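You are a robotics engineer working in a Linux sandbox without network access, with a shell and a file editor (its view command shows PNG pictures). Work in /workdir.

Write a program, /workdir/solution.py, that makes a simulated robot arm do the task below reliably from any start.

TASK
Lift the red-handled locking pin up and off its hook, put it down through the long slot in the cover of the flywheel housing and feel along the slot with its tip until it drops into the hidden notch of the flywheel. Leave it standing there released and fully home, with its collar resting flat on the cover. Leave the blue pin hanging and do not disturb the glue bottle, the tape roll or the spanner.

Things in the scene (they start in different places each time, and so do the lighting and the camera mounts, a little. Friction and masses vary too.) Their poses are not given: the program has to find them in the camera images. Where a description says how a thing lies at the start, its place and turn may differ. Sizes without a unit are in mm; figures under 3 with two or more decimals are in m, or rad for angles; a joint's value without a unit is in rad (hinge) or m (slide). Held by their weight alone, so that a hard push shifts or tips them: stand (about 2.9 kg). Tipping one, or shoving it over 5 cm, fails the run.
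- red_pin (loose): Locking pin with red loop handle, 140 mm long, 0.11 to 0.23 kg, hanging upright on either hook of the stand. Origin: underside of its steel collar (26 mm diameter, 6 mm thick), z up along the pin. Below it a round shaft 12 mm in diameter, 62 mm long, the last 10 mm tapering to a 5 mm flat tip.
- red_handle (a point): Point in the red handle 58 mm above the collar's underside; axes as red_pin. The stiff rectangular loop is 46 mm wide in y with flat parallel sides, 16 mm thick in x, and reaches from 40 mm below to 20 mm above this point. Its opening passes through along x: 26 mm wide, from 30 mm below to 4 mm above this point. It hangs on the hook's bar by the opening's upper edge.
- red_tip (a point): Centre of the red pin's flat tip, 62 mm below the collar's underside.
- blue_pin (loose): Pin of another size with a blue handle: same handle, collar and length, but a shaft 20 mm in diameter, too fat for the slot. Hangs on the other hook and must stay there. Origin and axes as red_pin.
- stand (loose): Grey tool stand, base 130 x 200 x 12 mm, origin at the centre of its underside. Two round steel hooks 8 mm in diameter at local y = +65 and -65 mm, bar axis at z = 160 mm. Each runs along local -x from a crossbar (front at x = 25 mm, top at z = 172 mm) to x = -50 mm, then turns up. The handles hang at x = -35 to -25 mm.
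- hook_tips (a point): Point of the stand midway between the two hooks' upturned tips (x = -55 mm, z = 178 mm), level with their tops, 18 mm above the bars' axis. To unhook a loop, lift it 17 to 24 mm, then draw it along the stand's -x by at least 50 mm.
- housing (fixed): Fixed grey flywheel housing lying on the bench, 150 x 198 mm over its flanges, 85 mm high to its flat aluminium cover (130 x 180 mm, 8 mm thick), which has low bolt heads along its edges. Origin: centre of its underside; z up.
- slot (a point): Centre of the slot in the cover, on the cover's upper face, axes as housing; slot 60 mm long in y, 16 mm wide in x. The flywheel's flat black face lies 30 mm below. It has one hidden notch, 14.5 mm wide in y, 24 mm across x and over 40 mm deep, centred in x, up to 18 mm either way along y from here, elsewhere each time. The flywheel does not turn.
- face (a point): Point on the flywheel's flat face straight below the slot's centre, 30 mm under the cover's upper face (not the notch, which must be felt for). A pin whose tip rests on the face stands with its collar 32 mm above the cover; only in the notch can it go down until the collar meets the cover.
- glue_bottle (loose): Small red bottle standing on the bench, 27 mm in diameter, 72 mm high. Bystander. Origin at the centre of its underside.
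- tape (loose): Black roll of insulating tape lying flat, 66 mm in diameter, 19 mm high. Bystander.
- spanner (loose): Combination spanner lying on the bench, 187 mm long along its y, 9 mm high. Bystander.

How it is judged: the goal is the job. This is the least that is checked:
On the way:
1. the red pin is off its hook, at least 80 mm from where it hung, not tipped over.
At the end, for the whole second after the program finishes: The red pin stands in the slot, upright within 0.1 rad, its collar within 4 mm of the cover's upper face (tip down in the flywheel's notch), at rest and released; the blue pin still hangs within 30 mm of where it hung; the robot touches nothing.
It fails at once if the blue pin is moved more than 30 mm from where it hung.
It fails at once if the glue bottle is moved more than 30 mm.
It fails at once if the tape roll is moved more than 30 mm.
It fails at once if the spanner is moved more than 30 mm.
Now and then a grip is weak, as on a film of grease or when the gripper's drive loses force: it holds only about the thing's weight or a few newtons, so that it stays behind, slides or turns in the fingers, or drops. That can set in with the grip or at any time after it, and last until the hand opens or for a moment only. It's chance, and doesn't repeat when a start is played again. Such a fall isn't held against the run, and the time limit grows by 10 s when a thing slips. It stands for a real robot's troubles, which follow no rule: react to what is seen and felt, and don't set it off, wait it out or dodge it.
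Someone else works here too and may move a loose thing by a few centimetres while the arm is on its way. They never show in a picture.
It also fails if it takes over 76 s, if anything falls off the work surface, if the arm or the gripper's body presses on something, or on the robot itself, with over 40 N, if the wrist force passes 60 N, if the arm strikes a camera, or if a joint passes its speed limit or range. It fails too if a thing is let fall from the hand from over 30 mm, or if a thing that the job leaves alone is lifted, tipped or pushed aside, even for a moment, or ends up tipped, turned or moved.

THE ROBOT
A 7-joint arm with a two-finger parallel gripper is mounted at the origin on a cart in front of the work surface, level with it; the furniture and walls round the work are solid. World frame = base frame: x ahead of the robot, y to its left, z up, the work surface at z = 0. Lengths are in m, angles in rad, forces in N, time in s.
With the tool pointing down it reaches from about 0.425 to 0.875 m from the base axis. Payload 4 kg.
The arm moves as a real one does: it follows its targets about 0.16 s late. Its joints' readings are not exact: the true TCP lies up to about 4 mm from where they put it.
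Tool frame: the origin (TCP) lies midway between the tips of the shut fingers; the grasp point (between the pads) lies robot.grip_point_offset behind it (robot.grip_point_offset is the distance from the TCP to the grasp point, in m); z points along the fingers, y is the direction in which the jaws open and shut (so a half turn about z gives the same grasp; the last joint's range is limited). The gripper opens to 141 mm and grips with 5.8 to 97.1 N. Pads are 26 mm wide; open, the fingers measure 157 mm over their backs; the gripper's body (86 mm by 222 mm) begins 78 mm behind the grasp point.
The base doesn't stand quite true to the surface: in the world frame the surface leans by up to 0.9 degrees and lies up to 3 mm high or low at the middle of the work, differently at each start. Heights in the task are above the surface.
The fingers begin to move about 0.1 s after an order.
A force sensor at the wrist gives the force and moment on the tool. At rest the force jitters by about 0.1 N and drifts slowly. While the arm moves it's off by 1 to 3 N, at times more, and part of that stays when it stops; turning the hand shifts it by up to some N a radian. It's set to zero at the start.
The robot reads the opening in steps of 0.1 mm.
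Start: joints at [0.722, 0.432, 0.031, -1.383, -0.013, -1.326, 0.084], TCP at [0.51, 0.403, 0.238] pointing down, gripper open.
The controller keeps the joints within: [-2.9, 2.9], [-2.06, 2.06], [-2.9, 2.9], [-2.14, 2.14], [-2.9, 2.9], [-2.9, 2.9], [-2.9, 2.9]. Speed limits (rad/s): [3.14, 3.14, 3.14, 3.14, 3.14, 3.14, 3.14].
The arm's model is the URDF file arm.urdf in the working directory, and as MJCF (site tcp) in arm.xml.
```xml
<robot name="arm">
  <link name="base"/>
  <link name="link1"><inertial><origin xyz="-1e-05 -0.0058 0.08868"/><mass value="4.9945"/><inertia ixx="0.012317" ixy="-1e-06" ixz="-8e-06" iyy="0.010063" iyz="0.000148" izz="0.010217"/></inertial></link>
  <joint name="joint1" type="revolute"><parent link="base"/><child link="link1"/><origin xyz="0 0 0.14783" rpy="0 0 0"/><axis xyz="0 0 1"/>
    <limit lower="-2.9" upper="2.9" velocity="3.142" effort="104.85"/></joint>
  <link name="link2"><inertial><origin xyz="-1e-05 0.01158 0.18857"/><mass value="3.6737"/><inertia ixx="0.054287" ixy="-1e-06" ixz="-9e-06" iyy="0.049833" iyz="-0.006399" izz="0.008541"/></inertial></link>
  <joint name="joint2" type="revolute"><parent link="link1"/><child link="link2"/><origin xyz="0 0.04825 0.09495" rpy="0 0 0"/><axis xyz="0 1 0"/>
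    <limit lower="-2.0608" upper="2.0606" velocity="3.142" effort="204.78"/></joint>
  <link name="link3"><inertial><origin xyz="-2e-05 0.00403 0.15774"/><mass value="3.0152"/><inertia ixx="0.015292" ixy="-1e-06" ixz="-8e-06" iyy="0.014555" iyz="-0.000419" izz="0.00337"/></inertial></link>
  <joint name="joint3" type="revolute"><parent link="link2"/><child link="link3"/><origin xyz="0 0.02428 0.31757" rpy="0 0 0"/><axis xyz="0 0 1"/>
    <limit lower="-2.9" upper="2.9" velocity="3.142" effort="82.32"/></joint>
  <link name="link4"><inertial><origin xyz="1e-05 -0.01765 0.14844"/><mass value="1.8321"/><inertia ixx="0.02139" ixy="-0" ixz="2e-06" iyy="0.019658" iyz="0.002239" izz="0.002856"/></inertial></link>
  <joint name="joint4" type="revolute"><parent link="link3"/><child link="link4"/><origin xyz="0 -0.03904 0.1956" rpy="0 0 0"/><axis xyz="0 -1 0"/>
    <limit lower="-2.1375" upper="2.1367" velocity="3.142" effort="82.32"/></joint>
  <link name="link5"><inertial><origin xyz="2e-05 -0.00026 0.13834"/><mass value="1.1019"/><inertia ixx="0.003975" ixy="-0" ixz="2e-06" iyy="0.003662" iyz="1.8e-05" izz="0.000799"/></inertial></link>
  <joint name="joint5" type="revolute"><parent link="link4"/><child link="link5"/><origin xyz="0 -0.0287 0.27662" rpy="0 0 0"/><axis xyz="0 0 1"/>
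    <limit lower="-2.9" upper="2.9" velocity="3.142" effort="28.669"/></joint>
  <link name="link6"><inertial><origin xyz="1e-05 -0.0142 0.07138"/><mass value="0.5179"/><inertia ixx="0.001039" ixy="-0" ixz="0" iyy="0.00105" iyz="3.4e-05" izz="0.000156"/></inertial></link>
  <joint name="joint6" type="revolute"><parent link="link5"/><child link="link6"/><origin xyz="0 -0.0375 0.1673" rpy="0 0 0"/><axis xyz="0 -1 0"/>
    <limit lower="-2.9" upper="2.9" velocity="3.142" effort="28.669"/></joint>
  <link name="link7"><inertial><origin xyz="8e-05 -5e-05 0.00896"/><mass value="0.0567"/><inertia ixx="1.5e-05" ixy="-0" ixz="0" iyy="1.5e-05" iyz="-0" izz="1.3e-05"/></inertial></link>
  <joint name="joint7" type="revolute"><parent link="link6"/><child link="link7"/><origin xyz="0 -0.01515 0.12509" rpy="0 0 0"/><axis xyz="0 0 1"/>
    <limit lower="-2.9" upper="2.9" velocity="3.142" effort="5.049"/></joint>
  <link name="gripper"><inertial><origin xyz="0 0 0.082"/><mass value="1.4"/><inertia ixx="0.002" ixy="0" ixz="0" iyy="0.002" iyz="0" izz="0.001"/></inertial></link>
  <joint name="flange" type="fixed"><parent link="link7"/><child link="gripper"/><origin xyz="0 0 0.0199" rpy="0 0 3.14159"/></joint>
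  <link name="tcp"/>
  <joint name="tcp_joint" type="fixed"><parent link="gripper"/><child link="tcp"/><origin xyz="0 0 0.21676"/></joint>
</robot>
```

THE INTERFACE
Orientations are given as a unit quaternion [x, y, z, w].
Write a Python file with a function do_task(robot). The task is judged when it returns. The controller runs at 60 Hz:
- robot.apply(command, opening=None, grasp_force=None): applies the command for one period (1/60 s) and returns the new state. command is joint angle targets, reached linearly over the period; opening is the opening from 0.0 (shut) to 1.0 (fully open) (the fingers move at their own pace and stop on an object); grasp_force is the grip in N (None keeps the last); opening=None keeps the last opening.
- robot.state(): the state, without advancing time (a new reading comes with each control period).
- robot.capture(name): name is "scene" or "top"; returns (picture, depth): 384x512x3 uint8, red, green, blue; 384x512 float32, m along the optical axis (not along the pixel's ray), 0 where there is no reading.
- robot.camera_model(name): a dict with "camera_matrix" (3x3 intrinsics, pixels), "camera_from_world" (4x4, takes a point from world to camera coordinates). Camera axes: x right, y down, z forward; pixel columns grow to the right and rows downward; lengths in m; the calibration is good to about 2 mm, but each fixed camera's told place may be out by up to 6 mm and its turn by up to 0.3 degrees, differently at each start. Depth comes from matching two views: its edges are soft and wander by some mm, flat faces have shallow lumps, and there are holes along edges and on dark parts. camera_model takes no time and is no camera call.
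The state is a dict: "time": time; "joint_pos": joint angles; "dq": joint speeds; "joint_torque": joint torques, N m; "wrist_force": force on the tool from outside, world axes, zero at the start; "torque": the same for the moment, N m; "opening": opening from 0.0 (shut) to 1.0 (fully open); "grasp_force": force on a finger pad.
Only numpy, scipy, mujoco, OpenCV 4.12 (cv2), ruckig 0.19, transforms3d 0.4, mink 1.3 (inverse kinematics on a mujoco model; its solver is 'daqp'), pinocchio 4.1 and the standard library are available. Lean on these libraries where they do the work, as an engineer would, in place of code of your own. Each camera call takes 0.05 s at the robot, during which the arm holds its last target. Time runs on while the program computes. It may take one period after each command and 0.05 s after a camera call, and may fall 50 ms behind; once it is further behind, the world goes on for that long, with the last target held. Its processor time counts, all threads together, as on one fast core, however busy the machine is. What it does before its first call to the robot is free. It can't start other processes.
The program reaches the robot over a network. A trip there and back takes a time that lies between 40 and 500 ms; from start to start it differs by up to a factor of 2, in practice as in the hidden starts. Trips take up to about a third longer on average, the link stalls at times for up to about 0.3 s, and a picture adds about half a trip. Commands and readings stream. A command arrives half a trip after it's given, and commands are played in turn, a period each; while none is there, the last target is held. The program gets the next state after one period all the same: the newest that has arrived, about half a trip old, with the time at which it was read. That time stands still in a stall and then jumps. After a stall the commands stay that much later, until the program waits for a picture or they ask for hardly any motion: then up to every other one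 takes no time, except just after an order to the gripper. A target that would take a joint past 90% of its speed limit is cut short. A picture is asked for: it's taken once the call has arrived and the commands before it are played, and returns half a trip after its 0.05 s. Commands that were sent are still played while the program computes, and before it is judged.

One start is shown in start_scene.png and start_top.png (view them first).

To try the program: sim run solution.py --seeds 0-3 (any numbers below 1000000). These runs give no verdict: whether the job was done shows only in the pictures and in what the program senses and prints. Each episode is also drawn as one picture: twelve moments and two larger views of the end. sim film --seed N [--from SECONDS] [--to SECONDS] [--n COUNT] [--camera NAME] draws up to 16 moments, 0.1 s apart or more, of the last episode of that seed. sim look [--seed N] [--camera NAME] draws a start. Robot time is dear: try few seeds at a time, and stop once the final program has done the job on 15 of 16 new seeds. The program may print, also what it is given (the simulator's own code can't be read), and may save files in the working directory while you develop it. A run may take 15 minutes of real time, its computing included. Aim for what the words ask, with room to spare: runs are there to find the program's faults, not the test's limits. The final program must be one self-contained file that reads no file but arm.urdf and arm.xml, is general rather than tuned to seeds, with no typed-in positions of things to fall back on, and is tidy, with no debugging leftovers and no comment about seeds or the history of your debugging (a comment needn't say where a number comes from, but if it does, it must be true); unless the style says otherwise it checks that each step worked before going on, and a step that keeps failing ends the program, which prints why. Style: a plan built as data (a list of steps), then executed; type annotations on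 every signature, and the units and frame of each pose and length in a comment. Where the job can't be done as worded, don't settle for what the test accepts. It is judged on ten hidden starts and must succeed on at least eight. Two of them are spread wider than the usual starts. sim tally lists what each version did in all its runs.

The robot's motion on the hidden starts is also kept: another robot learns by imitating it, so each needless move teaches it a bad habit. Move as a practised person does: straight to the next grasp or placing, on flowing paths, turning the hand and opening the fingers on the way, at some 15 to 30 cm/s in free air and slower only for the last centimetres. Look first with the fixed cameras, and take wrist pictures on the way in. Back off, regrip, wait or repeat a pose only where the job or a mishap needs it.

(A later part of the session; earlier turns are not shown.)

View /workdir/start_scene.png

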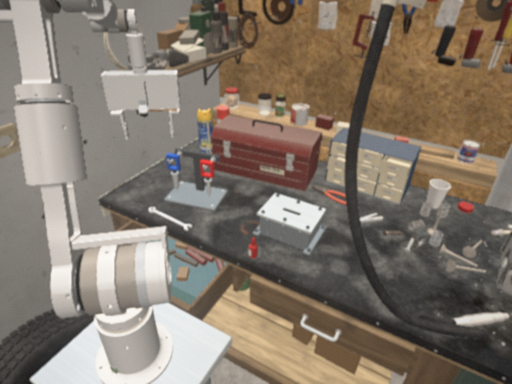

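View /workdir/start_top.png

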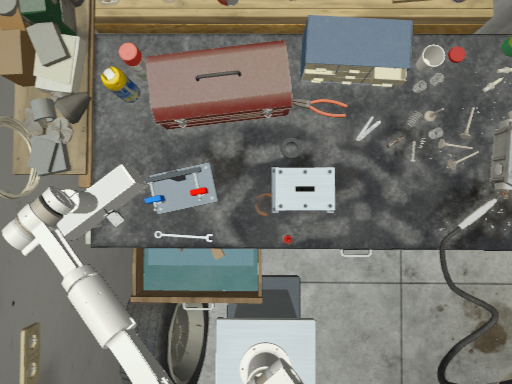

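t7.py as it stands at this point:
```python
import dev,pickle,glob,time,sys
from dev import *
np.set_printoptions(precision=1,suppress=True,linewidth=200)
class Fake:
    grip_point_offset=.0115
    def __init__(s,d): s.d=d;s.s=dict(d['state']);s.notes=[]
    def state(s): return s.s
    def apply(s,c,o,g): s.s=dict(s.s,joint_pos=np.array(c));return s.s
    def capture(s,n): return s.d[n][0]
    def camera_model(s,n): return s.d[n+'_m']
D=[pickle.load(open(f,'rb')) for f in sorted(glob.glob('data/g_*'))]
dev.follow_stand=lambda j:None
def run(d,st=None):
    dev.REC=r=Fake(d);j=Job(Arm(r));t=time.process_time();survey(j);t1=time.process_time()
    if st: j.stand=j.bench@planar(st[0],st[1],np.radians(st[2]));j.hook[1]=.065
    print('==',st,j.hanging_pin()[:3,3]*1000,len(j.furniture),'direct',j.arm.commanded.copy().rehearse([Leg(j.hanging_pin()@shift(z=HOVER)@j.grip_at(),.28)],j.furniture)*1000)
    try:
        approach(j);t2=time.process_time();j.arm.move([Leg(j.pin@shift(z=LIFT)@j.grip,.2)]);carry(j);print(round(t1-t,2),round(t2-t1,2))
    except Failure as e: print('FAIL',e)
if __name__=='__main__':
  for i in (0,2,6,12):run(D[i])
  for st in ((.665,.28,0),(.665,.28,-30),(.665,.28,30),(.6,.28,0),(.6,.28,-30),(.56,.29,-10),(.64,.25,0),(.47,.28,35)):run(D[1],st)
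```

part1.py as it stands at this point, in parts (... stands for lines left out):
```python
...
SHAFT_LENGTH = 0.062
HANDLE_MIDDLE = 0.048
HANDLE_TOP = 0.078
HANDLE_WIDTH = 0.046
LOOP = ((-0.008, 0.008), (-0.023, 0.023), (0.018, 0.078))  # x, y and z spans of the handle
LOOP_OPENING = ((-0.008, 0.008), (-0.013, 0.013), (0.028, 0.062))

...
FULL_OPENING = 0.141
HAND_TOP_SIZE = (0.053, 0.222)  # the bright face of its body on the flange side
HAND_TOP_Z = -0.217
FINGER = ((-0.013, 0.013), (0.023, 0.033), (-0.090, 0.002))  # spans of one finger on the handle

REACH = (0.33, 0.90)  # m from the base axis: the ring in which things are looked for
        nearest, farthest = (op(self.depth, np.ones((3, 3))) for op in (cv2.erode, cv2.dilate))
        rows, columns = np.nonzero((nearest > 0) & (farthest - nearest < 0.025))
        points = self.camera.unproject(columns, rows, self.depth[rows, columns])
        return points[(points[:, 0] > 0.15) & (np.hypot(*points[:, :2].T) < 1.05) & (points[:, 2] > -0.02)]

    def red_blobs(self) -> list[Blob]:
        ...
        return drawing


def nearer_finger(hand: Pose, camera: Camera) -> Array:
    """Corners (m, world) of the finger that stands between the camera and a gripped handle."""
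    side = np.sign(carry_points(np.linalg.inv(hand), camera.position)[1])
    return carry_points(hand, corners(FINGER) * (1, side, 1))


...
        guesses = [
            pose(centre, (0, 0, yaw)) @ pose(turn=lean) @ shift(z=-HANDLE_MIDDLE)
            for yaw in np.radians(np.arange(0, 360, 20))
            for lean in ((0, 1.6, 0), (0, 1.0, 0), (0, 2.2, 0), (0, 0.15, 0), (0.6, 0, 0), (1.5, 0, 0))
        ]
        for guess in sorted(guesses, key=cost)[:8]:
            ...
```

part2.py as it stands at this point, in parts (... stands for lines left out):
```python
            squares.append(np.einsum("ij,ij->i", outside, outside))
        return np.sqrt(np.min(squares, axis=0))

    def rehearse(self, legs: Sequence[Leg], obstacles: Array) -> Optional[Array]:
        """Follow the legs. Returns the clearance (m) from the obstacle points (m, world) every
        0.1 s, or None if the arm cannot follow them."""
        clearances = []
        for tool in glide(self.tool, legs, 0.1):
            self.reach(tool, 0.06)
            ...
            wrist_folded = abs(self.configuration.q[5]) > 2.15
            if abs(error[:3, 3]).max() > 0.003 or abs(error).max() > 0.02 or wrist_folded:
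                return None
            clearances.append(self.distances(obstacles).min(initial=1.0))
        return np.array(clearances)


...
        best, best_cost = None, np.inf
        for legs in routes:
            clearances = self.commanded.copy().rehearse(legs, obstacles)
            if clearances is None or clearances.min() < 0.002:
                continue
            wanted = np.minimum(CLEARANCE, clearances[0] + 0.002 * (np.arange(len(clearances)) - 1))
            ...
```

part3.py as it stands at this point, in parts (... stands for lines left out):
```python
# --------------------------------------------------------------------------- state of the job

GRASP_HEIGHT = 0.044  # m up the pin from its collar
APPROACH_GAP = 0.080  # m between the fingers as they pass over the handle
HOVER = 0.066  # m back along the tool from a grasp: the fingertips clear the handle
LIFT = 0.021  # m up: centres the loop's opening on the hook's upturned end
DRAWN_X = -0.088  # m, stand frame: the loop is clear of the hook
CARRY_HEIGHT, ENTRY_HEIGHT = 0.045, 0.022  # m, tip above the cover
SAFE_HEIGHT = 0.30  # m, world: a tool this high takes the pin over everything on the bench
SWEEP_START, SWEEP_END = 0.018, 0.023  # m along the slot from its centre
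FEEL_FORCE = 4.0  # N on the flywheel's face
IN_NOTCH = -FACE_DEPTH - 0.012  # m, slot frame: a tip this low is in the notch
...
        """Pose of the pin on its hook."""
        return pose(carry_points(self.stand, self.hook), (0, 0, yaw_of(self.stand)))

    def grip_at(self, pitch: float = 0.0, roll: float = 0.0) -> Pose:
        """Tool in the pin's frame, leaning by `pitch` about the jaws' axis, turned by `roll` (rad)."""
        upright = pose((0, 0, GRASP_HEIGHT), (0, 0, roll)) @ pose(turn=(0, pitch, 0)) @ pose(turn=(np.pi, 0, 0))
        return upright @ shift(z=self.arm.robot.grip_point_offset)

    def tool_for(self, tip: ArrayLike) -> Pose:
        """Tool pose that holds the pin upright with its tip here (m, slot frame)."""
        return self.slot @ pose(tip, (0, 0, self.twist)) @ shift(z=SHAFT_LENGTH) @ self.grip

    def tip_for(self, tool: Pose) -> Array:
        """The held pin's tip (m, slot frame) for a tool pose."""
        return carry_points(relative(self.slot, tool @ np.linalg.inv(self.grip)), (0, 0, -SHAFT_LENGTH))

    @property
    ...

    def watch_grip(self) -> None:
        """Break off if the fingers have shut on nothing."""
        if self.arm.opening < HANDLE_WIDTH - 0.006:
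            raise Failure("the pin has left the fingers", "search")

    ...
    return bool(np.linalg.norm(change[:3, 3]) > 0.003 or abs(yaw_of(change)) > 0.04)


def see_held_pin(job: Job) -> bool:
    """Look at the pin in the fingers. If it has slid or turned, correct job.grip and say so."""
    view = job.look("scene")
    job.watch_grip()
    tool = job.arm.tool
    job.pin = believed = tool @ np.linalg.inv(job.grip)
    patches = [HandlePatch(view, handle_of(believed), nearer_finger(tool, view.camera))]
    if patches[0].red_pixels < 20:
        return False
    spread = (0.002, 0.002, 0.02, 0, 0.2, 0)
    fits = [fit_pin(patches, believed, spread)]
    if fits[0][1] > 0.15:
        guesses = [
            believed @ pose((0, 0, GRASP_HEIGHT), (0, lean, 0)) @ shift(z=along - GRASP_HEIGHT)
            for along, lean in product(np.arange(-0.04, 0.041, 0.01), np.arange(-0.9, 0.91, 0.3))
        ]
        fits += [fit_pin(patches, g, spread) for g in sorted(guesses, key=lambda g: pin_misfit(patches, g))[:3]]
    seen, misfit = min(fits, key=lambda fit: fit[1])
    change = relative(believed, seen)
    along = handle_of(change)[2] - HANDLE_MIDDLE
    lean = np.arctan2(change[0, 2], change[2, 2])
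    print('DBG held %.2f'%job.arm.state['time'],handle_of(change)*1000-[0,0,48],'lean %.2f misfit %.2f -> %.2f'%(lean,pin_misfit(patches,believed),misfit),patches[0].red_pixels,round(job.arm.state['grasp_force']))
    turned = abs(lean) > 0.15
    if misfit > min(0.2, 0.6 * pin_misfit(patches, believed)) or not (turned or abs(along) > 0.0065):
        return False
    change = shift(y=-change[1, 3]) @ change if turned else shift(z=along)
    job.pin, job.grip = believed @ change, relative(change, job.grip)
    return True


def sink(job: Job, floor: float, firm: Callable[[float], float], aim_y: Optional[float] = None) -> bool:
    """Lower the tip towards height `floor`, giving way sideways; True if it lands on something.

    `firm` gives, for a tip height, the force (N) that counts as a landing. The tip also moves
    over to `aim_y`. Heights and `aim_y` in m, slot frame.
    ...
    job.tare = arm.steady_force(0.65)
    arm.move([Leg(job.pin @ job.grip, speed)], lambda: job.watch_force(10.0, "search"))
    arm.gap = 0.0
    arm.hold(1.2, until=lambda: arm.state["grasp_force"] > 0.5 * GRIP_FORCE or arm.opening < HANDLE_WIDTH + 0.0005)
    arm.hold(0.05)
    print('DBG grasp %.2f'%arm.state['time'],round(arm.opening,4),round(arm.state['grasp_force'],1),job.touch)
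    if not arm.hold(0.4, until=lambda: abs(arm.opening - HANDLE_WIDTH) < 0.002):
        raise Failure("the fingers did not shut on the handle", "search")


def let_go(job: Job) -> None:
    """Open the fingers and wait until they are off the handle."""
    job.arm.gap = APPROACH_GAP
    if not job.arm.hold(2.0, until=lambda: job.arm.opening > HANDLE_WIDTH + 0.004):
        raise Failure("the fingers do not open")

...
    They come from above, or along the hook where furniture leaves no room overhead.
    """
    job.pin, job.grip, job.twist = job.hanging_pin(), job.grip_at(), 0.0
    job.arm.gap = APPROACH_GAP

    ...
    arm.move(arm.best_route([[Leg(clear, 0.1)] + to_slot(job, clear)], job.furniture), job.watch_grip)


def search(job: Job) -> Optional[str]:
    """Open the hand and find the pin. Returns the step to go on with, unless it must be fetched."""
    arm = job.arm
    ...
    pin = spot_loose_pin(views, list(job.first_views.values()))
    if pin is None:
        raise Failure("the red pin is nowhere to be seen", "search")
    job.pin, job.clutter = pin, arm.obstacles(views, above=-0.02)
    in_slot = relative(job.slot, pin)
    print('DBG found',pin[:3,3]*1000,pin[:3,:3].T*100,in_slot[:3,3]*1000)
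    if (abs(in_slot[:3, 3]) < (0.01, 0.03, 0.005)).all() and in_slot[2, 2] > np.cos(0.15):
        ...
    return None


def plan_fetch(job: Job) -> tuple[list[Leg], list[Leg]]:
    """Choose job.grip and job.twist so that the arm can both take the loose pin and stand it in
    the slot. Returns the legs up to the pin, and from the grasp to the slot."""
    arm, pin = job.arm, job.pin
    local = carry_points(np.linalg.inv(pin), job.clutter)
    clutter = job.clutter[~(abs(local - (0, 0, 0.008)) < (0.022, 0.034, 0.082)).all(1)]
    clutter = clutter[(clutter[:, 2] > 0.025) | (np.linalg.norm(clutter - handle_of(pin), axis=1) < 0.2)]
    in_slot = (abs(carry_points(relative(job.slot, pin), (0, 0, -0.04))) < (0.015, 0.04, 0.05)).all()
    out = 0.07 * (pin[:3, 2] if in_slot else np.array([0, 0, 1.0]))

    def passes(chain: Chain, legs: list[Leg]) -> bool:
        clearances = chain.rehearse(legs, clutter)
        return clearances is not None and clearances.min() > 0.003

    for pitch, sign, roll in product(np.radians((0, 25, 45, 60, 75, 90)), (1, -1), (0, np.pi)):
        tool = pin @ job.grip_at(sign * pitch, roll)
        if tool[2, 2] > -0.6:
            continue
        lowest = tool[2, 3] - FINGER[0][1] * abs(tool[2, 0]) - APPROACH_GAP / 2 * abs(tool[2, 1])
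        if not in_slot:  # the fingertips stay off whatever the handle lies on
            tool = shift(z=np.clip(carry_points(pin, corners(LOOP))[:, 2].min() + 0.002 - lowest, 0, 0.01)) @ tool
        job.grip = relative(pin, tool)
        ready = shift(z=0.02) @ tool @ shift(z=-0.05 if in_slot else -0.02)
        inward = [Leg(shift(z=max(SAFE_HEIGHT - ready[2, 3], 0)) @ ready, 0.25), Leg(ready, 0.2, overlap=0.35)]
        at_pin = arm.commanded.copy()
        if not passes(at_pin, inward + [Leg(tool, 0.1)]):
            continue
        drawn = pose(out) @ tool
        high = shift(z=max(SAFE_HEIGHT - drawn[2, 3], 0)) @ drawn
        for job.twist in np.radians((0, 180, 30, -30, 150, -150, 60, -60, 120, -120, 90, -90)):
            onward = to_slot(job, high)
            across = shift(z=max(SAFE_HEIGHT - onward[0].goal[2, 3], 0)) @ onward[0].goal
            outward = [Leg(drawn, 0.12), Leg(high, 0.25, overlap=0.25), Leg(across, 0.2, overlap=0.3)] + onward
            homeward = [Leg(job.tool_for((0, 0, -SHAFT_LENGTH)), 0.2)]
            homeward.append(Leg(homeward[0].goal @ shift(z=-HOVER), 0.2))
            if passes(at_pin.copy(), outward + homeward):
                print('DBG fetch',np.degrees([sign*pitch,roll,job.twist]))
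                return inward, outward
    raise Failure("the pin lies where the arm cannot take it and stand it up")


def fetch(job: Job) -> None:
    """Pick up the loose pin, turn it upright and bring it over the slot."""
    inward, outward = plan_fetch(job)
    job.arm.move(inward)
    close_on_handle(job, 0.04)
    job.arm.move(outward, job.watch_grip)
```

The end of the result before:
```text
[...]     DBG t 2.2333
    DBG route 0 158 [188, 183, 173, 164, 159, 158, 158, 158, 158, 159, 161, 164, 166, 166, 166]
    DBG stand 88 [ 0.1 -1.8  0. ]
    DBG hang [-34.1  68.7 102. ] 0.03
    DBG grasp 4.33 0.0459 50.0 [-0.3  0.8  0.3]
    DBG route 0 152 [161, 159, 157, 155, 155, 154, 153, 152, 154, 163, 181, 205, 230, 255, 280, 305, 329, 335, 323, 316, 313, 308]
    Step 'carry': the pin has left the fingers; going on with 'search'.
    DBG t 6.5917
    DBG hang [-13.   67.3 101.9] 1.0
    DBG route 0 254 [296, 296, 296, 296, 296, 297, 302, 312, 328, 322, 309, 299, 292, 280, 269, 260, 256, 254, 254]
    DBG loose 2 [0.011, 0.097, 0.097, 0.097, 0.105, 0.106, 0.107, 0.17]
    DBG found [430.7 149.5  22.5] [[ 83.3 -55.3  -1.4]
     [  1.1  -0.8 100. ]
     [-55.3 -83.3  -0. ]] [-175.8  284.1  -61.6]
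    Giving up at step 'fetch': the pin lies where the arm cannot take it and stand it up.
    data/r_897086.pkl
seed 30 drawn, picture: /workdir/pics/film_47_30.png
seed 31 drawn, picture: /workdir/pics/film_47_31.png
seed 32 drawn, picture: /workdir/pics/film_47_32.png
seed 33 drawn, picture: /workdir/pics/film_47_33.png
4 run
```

```bash
cd /workdir; cat > t8.py <<'E'
import sys,pickle,cv2,numpy as np
R=[]
for n in sys.argv[1:]:
    d=pickle.load(open('data/r_%s.pkl'%n,'rb'));k=max(i for i,p in enumerate(d['pics']) if p[0]=='top')
    R.append(cv2.resize(np.hstack([d['pics'][k][3][0][130:270,120:420,::-1],d['pics'][k+1][3][0][150:290,130:400,::-1]]),None,fx=3,fy=3,interpolation=cv2.INTER_CUBIC))
cv2.imwrite('pics/a.png',np.vstack(R))
E
python t8.py 716666 218380 013948 897086
```

View /workdir/pics/a.png

View /workdir/pics/film_47_32.png

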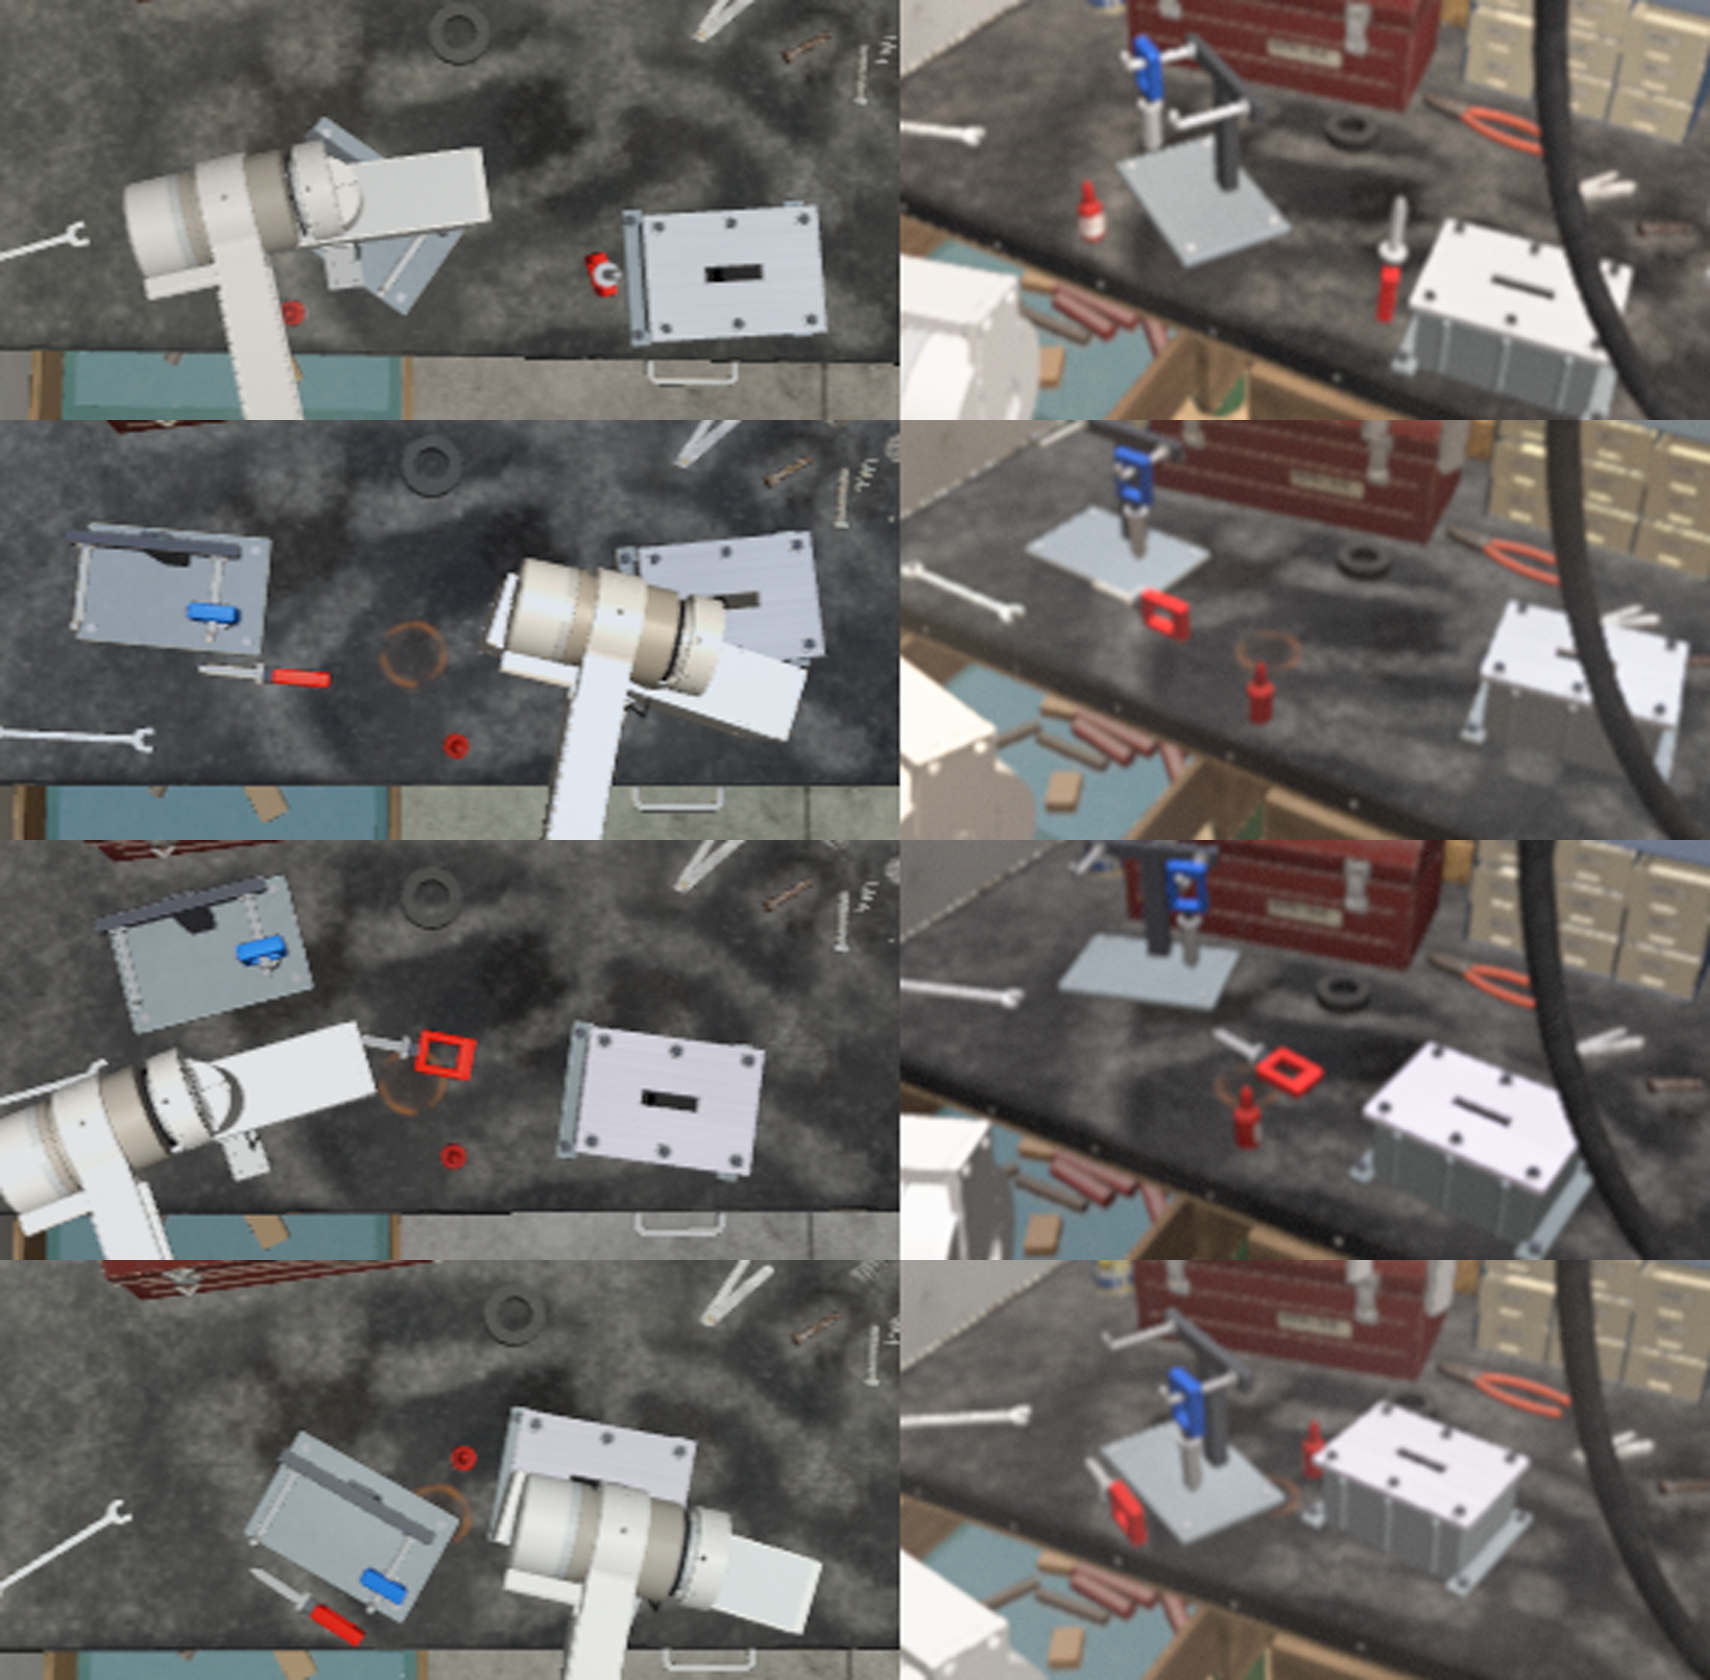

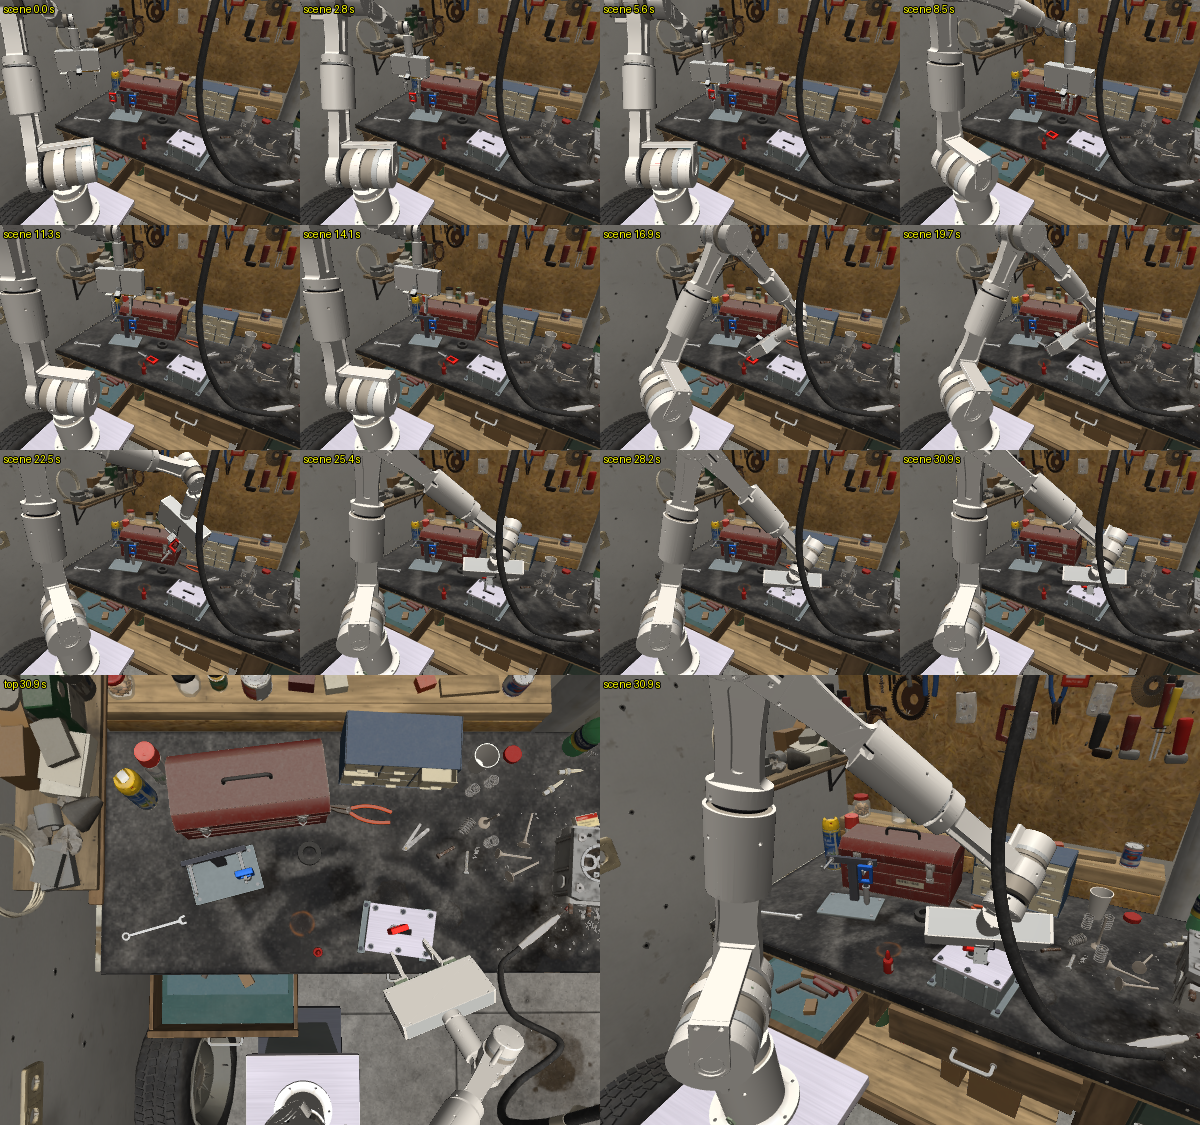

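```bash
cd /workdir; python - <<'E'
def rep(a,b):
    global s
    assert a in s,a
    s=s.replace(a,b)
def cut(a,b,new):
    global s
    i=s.index(a);j=s.index(b,i) if b else len(s);s=s[:i]+new+s[j:]
s=open('part1.py').read()
rep("HANDLE_WIDTH = 0.046\n","HANDLE_WIDTH, HANDLE_THICKNESS = 0.046, 0.016\n")
rep("(0.023, 0.033), (-0.090, 0.002))  # spans of one finger on the handle","(0.0, 0.010), (-0.090, 0.002))  # spans, with y from the pad's face")
rep("def nearer_finger(hand: Pose, camera: Camera)","def nearer_finger(hand: Pose, gap: float, camera: Camera)")
rep("of the finger that stands between the camera and a gripped handle.","of the finger on the camera's side, with the jaws `gap` (m) apart.")
rep("corners(FINGER) * (1, side, 1)","(corners(FINGER) + (0, gap / 2, 0)) * (1, side, 1)")
rep("(0.6, 0, 0), (1.5, 0, 0))","(0.6, 0, 0), (1.5, 0, 0), (3.1, 0, 0))")
rep("(points[:, 0] > 0.15)","(points[:, 0] > 0.0)")
open('part1.py','w').write(s)
s=open('part2.py').read()
rep("obstacles: Array) -> Optional[Array]:","obstacles: Array, radii: ArrayLike = 0.0) -> Optional[Array]:")
cut('        """Follow the legs. Returns the clearance','        clearances = []','''        """Follow the legs past obstacle points (m, world) with these radii (m).

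        Returns the clearance (m) every 0.1 s, or None if the arm cannot follow the legs.
        """
''')
rep("self.distances(obstacles).min(initial=1.0))\n","(self.distances(obstacles) - radii).min(initial=1.0))\n            if clearances[-1] < 0.002:\n                return None\n")
rep("if clearances is None or clearances.min() < 0.002:","if clearances is None:")
open('part2.py','w').write(s)
s=open('part3.py').read()
rep("APPROACH_GAP = 0.080  # m between the fingers as they pass over the handle","TOP_BAR_HEIGHT = 0.064  # m up the pin: where the loop can be gripped across its thickness\nFINGER_ROOM = 0.034  # m by which the open jaws are wider than the handle")
cut("    def grip_at(","    def tool_for(",'''    def grip_at(self, pitch: float = 0.0, roll: float = 0.0) -> Pose:
        """Tool in the pin's frame: turned by `roll` about the pin, leaning by `pitch` (rad)."""
        height = GRASP_HEIGHT if abs(np.cos(roll)) > 0.7 else TOP_BAR_HEIGHT
        pads = pose((0, 0, height), (0, 0, roll)) @ pose(turn=(0, pitch, 0)) @ pose(turn=(np.pi, 0, 0))
        return pads @ shift(z=self.arm.robot.grip_point_offset)

    @property
    def width(self) -> float:
        """Size of the handle between the jaws in the chosen grip, m."""
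        return HANDLE_WIDTH if abs(self.grip[1, 1]) > 0.7 else HANDLE_THICKNESS

''')
rep("self.arm.opening < HANDLE_WIDTH - 0.006","self.arm.opening < self.width - 0.006")
cut("def see_held_pin","def sink",'''def see_held_pin(job: Job) -> bool:
    """Look at the pin in the fingers. If it has slid or turned, correct job.grip and say so."""
    hand_leans = job.arm.target[2, 2] > -0.85
    views = [job.look(name) for name in (("top", "scene") if hand_leans else ("scene",))]
    job.watch_grip()
    tool = job.arm.tool
    job.pin = believed = tool @ np.linalg.inv(job.grip)
    patches = [HandlePatch(v, handle_of(believed), nearer_finger(tool, job.width, v.camera)) for v in views]
    patches = [patch for patch in patches if patch.red_pixels > 25]
    if not patches:
        return False
    jaws = np.round(abs(job.grip[:3, 1]))  # the pin's axis about which it can turn in the fingers
    spread = (0.002, 0.002, 0.02, *(0.2 * jaws))
    fits = [fit_pin(patches, believed, spread)]
    if fits[0][1] > 0.15:
        guesses = [
            believed @ pose((0, 0, GRASP_HEIGHT), lean * jaws) @ shift(z=along - GRASP_HEIGHT)
            for along, lean in product(np.linspace(-0.04, 0.04, 9), np.linspace(-0.9, 0.9, 7))
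        ]
        fits += [fit_pin(patches, g, spread) for g in sorted(guesses, key=lambda g: pin_misfit(patches, g))[:3]]
    seen, misfit = min(fits, key=lambda fit: fit[1])
    change = relative(believed, seen)
    along = handle_of(change)[2] - HANDLE_MIDDLE
    turned = change[2, 2] < np.cos(0.15)
    print('DBG held %.2f'%job.arm.state['time'],handle_of(change)*1000-[0,0,48],'lean',change[:2,2]*100,'misfit %.2f -> %.2f'%(pin_misfit(patches,believed),misfit),[p.red_pixels for p in patches],round(job.arm.state['grasp_force']))
    if misfit > min(0.2, 0.6 * pin_misfit(patches, believed)) or not (turned or abs(along) > 0.0065):
        return False
    change = pose(-change[:3, 3] * jaws) @ change if turned else shift(z=along)
    job.pin, job.grip = believed @ change, relative(change, job.grip)
    return True


''')
rep("arm.opening < HANDLE_WIDTH + 0.0005","arm.opening < job.width + 0.0005");rep("abs(arm.opening - HANDLE_WIDTH)","abs(arm.opening - job.width)")
rep("job.arm.opening > HANDLE_WIDTH + 0.004","job.arm.opening > job.width + 0.004")
rep("job.arm.gap = APPROACH_GAP","job.arm.gap = job.width + FINGER_ROOM")
rep("    job.pin, job.clutter = pin, arm.obstacles(views, above=-0.02)\n","    job.pin = pin\n    job.clutter = clutter_round_pin(job, views)\n")
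rep("def search(",'''def clutter_round_pin(job: Job, views: Sequence[View]) -> Array:
    """Points (m, world) on everything but the loose pin, with the thin things that depth misses."""
    rods = [  # ends, m, stand frame: crossbar, post, hooks and blue pin
        ((CROSSBAR_X, -0.08, CROSSBAR_Z), (CROSSBAR_X, 0.08, CROSSBAR_Z)),
        ((CROSSBAR_X, 0, 0), (CROSSBAR_X, 0, CROSSBAR_Z)),
        *(((HOOK_END[0][0], y, HOOK_END[2][1]), (CROSSBAR_X, y, CROSSBAR_Z)) for y in (-HOOK_Y, HOOK_Y)),
        *(((HANG_X, y, 0.04), (HANG_X, y, HANG_Z + HANDLE_TOP)) for y in np.array(LOOP[1]) - job.hook[1]),
    ]
    thin = [carry_points(job.stand, np.linspace(*ends, 12)) for ends in rods]
    for blob in views[0].red_blobs():  # the glue bottle
        if np.linalg.norm(blob.centre - handle_of(job.pin)) > 0.04:
            thin.append(np.linspace((*blob.centre[:2], 0), (*blob.centre[:2], BOTTLE_HEIGHT), 6))
    points = job.arm.obstacles(views, above=-0.02)
    on_pin = (abs(carry_points(np.linalg.inv(job.pin), points) - (0, 0, 0.008)) < (0.022, 0.034, 0.082)).all(1)
    far_bench = (points[:, 2] < 0.025) & (np.linalg.norm(points - handle_of(job.pin), axis=1) > 0.2)
    return np.vstack([points[~on_pin & ~far_bench], *thin])


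def search(''')
cut("def plan_fetch(",None,'''def plan_fetch(job: Job) -> tuple[list[Leg], list[Leg]]:
    """Choose job.grip and job.twist so that the arm can both take the loose pin and seat it.

    Returns the legs up to the pin, and those from the grasp to the slot.
    """
    pin, clutter = job.pin, job.clutter
    radii = np.interp(clutter[:, 2], (0.02, 0.05, 0.25), (0.0, 0.008, 0.02))
    in_slot = (abs(carry_points(relative(job.slot, pin), (0, 0, -0.055)) + (0, 0, 0.03)) < (0.02, 0.05, 0.03)).all()
    way_out = 0.07 * (pin[:3, 2] if in_slot else np.array([0, 0, 1.0]))
    underside = -np.inf if in_slot else carry_points(pin, corners(LOOP))[:, 2].min()

    def aloft(tool: Pose) -> Pose:
        return shift(z=max(SAFE_HEIGHT - tool[2, 3], 0)) @ tool

    pitches, rolls = np.radians((0, 25, 45, 60, 75, 90)), np.radians((0, 180, 90, -90))
    for pitch, sign, roll in product(pitches, (1, -1), rolls):
        tool = pin @ job.grip_at(sign * pitch, roll)
        if tool[2, 2] > -0.6 or (abs(tool[2, 1]) > 0.5 and not in_slot):
            continue
        fingertips = tool[2, 3] - FINGER[0][1] * abs(tool[2, 0]) - 0.04 * abs(tool[2, 1])
        tool = shift(z=np.clip(underside + 0.002 - fingertips, 0, 0.01)) @ tool
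        job.grip = relative(pin, tool)
        ready = tool @ shift(z=-HOVER) if in_slot else shift(z=0.025) @ tool @ shift(z=-0.025)
        inward = [Leg(aloft(ready), 0.25), Leg(ready, 0.2, overlap=0.35)]
        at_pin = job.arm.commanded.copy()
        if at_pin.rehearse(inward + [Leg(tool, 0.1)], clutter, radii) is None:
            continue
        drawn = pose(way_out) @ tool
        for twist in np.radians((0, 180, 30, -30, 150, -150, 60, -60, 120, -120, 90, -90)):
            job.twist = twist - roll
            arrival = to_slot(job, drawn)
            outward = [
                Leg(drawn, 0.12),
                Leg(aloft(drawn), 0.25, overlap=0.25),
                Leg(aloft(arrival[0].goal), 0.2, overlap=0.3),
                *arrival,
            ]
            home = job.tool_for((0, 0, -SHAFT_LENGTH))
            finish = [Leg(home, 0.2), Leg(home @ shift(z=-HOVER), 0.2)]
            if at_pin.copy().rehearse(outward + finish, clutter, radii) is not None:
                print('DBG fetch',np.degrees([sign*pitch,roll,twist]))
                return inward, outward
    raise Failure("the pin lies where the arm cannot take it and stand it up")


def fetch(job: Job) -> None:
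    """Pick up the loose pin, turn it upright and bring it over the slot."""
    inward, outward = plan_fetch(job)
    job.arm.gap = job.width + FINGER_ROOM
    job.arm.move(inward)
    close_on_handle(job, 0.04)
    job.arm.move(outward, job.watch_grip)
''')
rep("SWEEP_START, SWEEP_END =","BOTTLE_HEIGHT = 0.072  # m above the bench\nSWEEP_START, SWEEP_END =")
open('part3.py','w').write(s)
E
cat part1.py part2.py part3.py part4.py rec.py > dev.py
cat > t9.py <<'E'
from t7 import *
def load(n):
    d=pickle.load(open('data/r_%s.pkl'%n,'rb'));P=d['pics'];k=max(i for i,p in enumerate(P) if p[0]=='top' and p[2]['opening']>.5)
    dev.REC=r=Fake(dict(state=P[0][2],top=[P[0][3]],scene=[P[1][3]],top_m=d['M']['top'],scene_m=d['M']['scene']));j=Job(Arm(r));survey(j)
    r.s=P[k][2];j.arm=Arm(r);V=[View(j.first_views[p[0]].camera,*p[3]) for p in P[k:k+2]]
    j.pin=spot_loose_pin(V,list(j.first_views.values()));j.clutter=clutter_round_pin(j,V);return j
def tr(j):
    t=time.process_time()
    try: plan_fetch(j);ok=1
    except Failure: ok=0
    print('OK' if ok else 'NO',handle_of(j.pin)*1000,j.pin[:3,2],j.pin[2,1].round(),round(time.process_time()-t,1));return ok
if __name__=='__main__':
  for n in('716666','897086','218380','013948'): j=load(n);tr(j)
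  for xy in((.45,.12),(.55,.02)):
    for lean in((0,1.57,0),(1.57,0,0)):
      for yaw in range(0,360,45):
        j.pin=j.bench@pose((*xy,.023 if lean[0] else .011),(0,0,np.radians(yaw)))@pose(turn=lean)@shift(z=-.048);tr(j)
E
python t9.py
```

```text
DBG hang [-31.5 -64.2 101.9] 0.03
DBG loose 2 [0.11, 0.124, 0.125, 0.126, 0.13, 0.173, 0.187, 0.194]
NO [ 465.3 -181.7   14.3] [ 0.1  0.  -1. ] -0.0 0.0
DBG hang [-33.5  67.5 102. ] 0.02
DBG loose 2 [0.011, 0.096, 0.097, 0.099, 0.106, 0.123, 0.128, 0.17]
NO [404.2 109.3  22.6] [-0.5 -0.8 -0. ] 1.0 0.6
DBG hang [-36.7  65.4 102.1] 0.03
DBG loose 2 [0.018, 0.141, 0.142, 0.144, 0.15, 0.15, 0.15, 0.151]
DBG fetch [45. 90. 30.]
OK [491.8 122.4  22.2] [-0.1 -1.   0. ] 1.0 0.7
DBG hang [-30.1  65.1 102.9] 0.03
DBG loose 2 [0.01, 0.01, 0.01, 0.011, 0.011, 0.011, 0.011, 0.027, 0.198, 0.215, 0.215, 0.268, 0.297, 0.298, 0.3, 0.338]
DBG fetch [ -45.    0. -150.]
OK [546.2 -32.5  12.2] [-0.2 -1.  -0. ] 0.0 1.2
DBG fetch [ 60. 180.  60.]
OK [449.9 119.7   9.7] [1. 0. 0.] -0.0 1.0
DBG fetch [-75.   0. -90.]
OK [449.9 119.7   9.7] [ 0.7  0.7 -0. ] -0.0 3.0
DBG fetch [ 45. 180.  30.]
OK [449.9 119.7   9.7] [ 0.  1. -0.] -0.0 0.6
DBG fetch [ 60. 180.  30.]
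OK [449.9 119.7   9.7] [-0.7  0.7 -0. ] 0.0 0.6
DBG fetch [ 75. 180.  90.]
OK [449.9 119.7   9.7] [-1. -0. -0.] 0.0 1.5
DBG fetch [ 75. 180.  90.]
OK [449.9 119.7   9.7] [-0.7 -0.7  0. ] 0.0 1.5
DBG fetch [ -45.    0. -150.]
OK [449.9 119.7   9.7] [-0. -1.  0.] 0.0 0.9
DBG fetch [ 45. 180.  30.]
OK [449.9 119.7   9.7] [ 0.7 -0.7  0. ] -0.0 0.5
DBG fetch [-45. -90.  30.]
OK [449.9 119.8  21.7] [-0. -1.  0.] 1.0 0.5
DBG fetch [60. 90. 60.]
OK [449.9 119.8  21.7] [ 0.7 -0.7  0. ] 1.0 1.0
DBG fetch [60. 90. 60.]
OK [449.9 119.8  21.7] [1. 0. 0.] 1.0 0.9
DBG fetch [ -75.  -90. -120.]
OK [449.9 119.8  21.7] [ 0.7  0.7 -0. ] 1.0 2.3
DBG fetch [45. 90.  0.]
OK [449.9 119.8  21.7] [ 0.  1. -0.] 1.0 0.3
DBG fetch [75. 90. 60.]
OK [449.9 119.8  21.7] [-0.7  0.7 -0. ] 1.0 1.9
DBG fetch [90. 90. 90.]
OK [449.9 119.8  21.7] [-1. -0. -0.] 1.0 1.4
DBG fetch [75. 90. 90.]
OK [449.9 119.8  21.7] [-0.7 -0.7  0. ] 1.0 1.2
NO [549.9  19.7  10.9] [1. 0. 0.] -0.0 2.2
DBG fetch [-75.   0. -90.]
OK [549.9  19.7  10.9] [ 0.7  0.7 -0. ] -0.0 2.8
DBG fetch [ 75. 180.  90.]
OK [549.9  19.7  10.9] [ 0.  1. -0.] -0.0 1.6
DBG fetch [ 45. 180.  30.]
OK [549.9  19.7  10.9] [-0.7  0.7 -0. ] 0.0 0.6
DBG fetch [ 75. 180.  90.]
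OK [549.9  19.7  10.9] [-1. -0. -0.] 0.0 1.6
DBG fetch [-45.   0.  30.]
OK [549.9  19.7  10.9] [-0.7 -0.7  0. ] 0.0 0.6
DBG fetch [ 75. 180.  90.]
OK [549.9  19.7  10.9] [-0. -1.  0.] 0.0 1.4
DBG fetch [ 45. 180.  30.]
OK [549.9  19.7  10.9] [ 0.7 -0.7  0. ] -0.0 0.5
DBG fetch [-45. -90.  30.]
OK [549.9  19.8  22.9] [-0. -1.  0.] 1.0 0.6
DBG fetch [45. 90. 30.]
OK [549.9  19.8  22.9] [ 0.7 -0.7  0. ] 1.0 0.5
NO [549.9  19.8  22.9] [1. 0. 0.] 1.0 2.6
DBG fetch [ -75.  -90. -120.]
OK [549.9  19.8  22.9] [ 0.7  0.7 -0. ] 1.0 2.4
DBG fetch [75. 90. 60.]
OK [549.9  19.8  22.9] [ 0.  1. -0.] 1.0 1.2
DBG fetch [45. 90. 30.]
OK [549.9  19.8  22.9] [-0.7  0.7 -0. ] 1.0 0.6
DBG fetch [75. 90. 60.]
OK [549.9  19.8  22.9] [-1. -0. -0.] 1.0 1.0
DBG fetch [-45. -90.  30.]
OK [549.9  19.8  22.9] [-0.7 -0.7  0. ] 1.0 0.6
```

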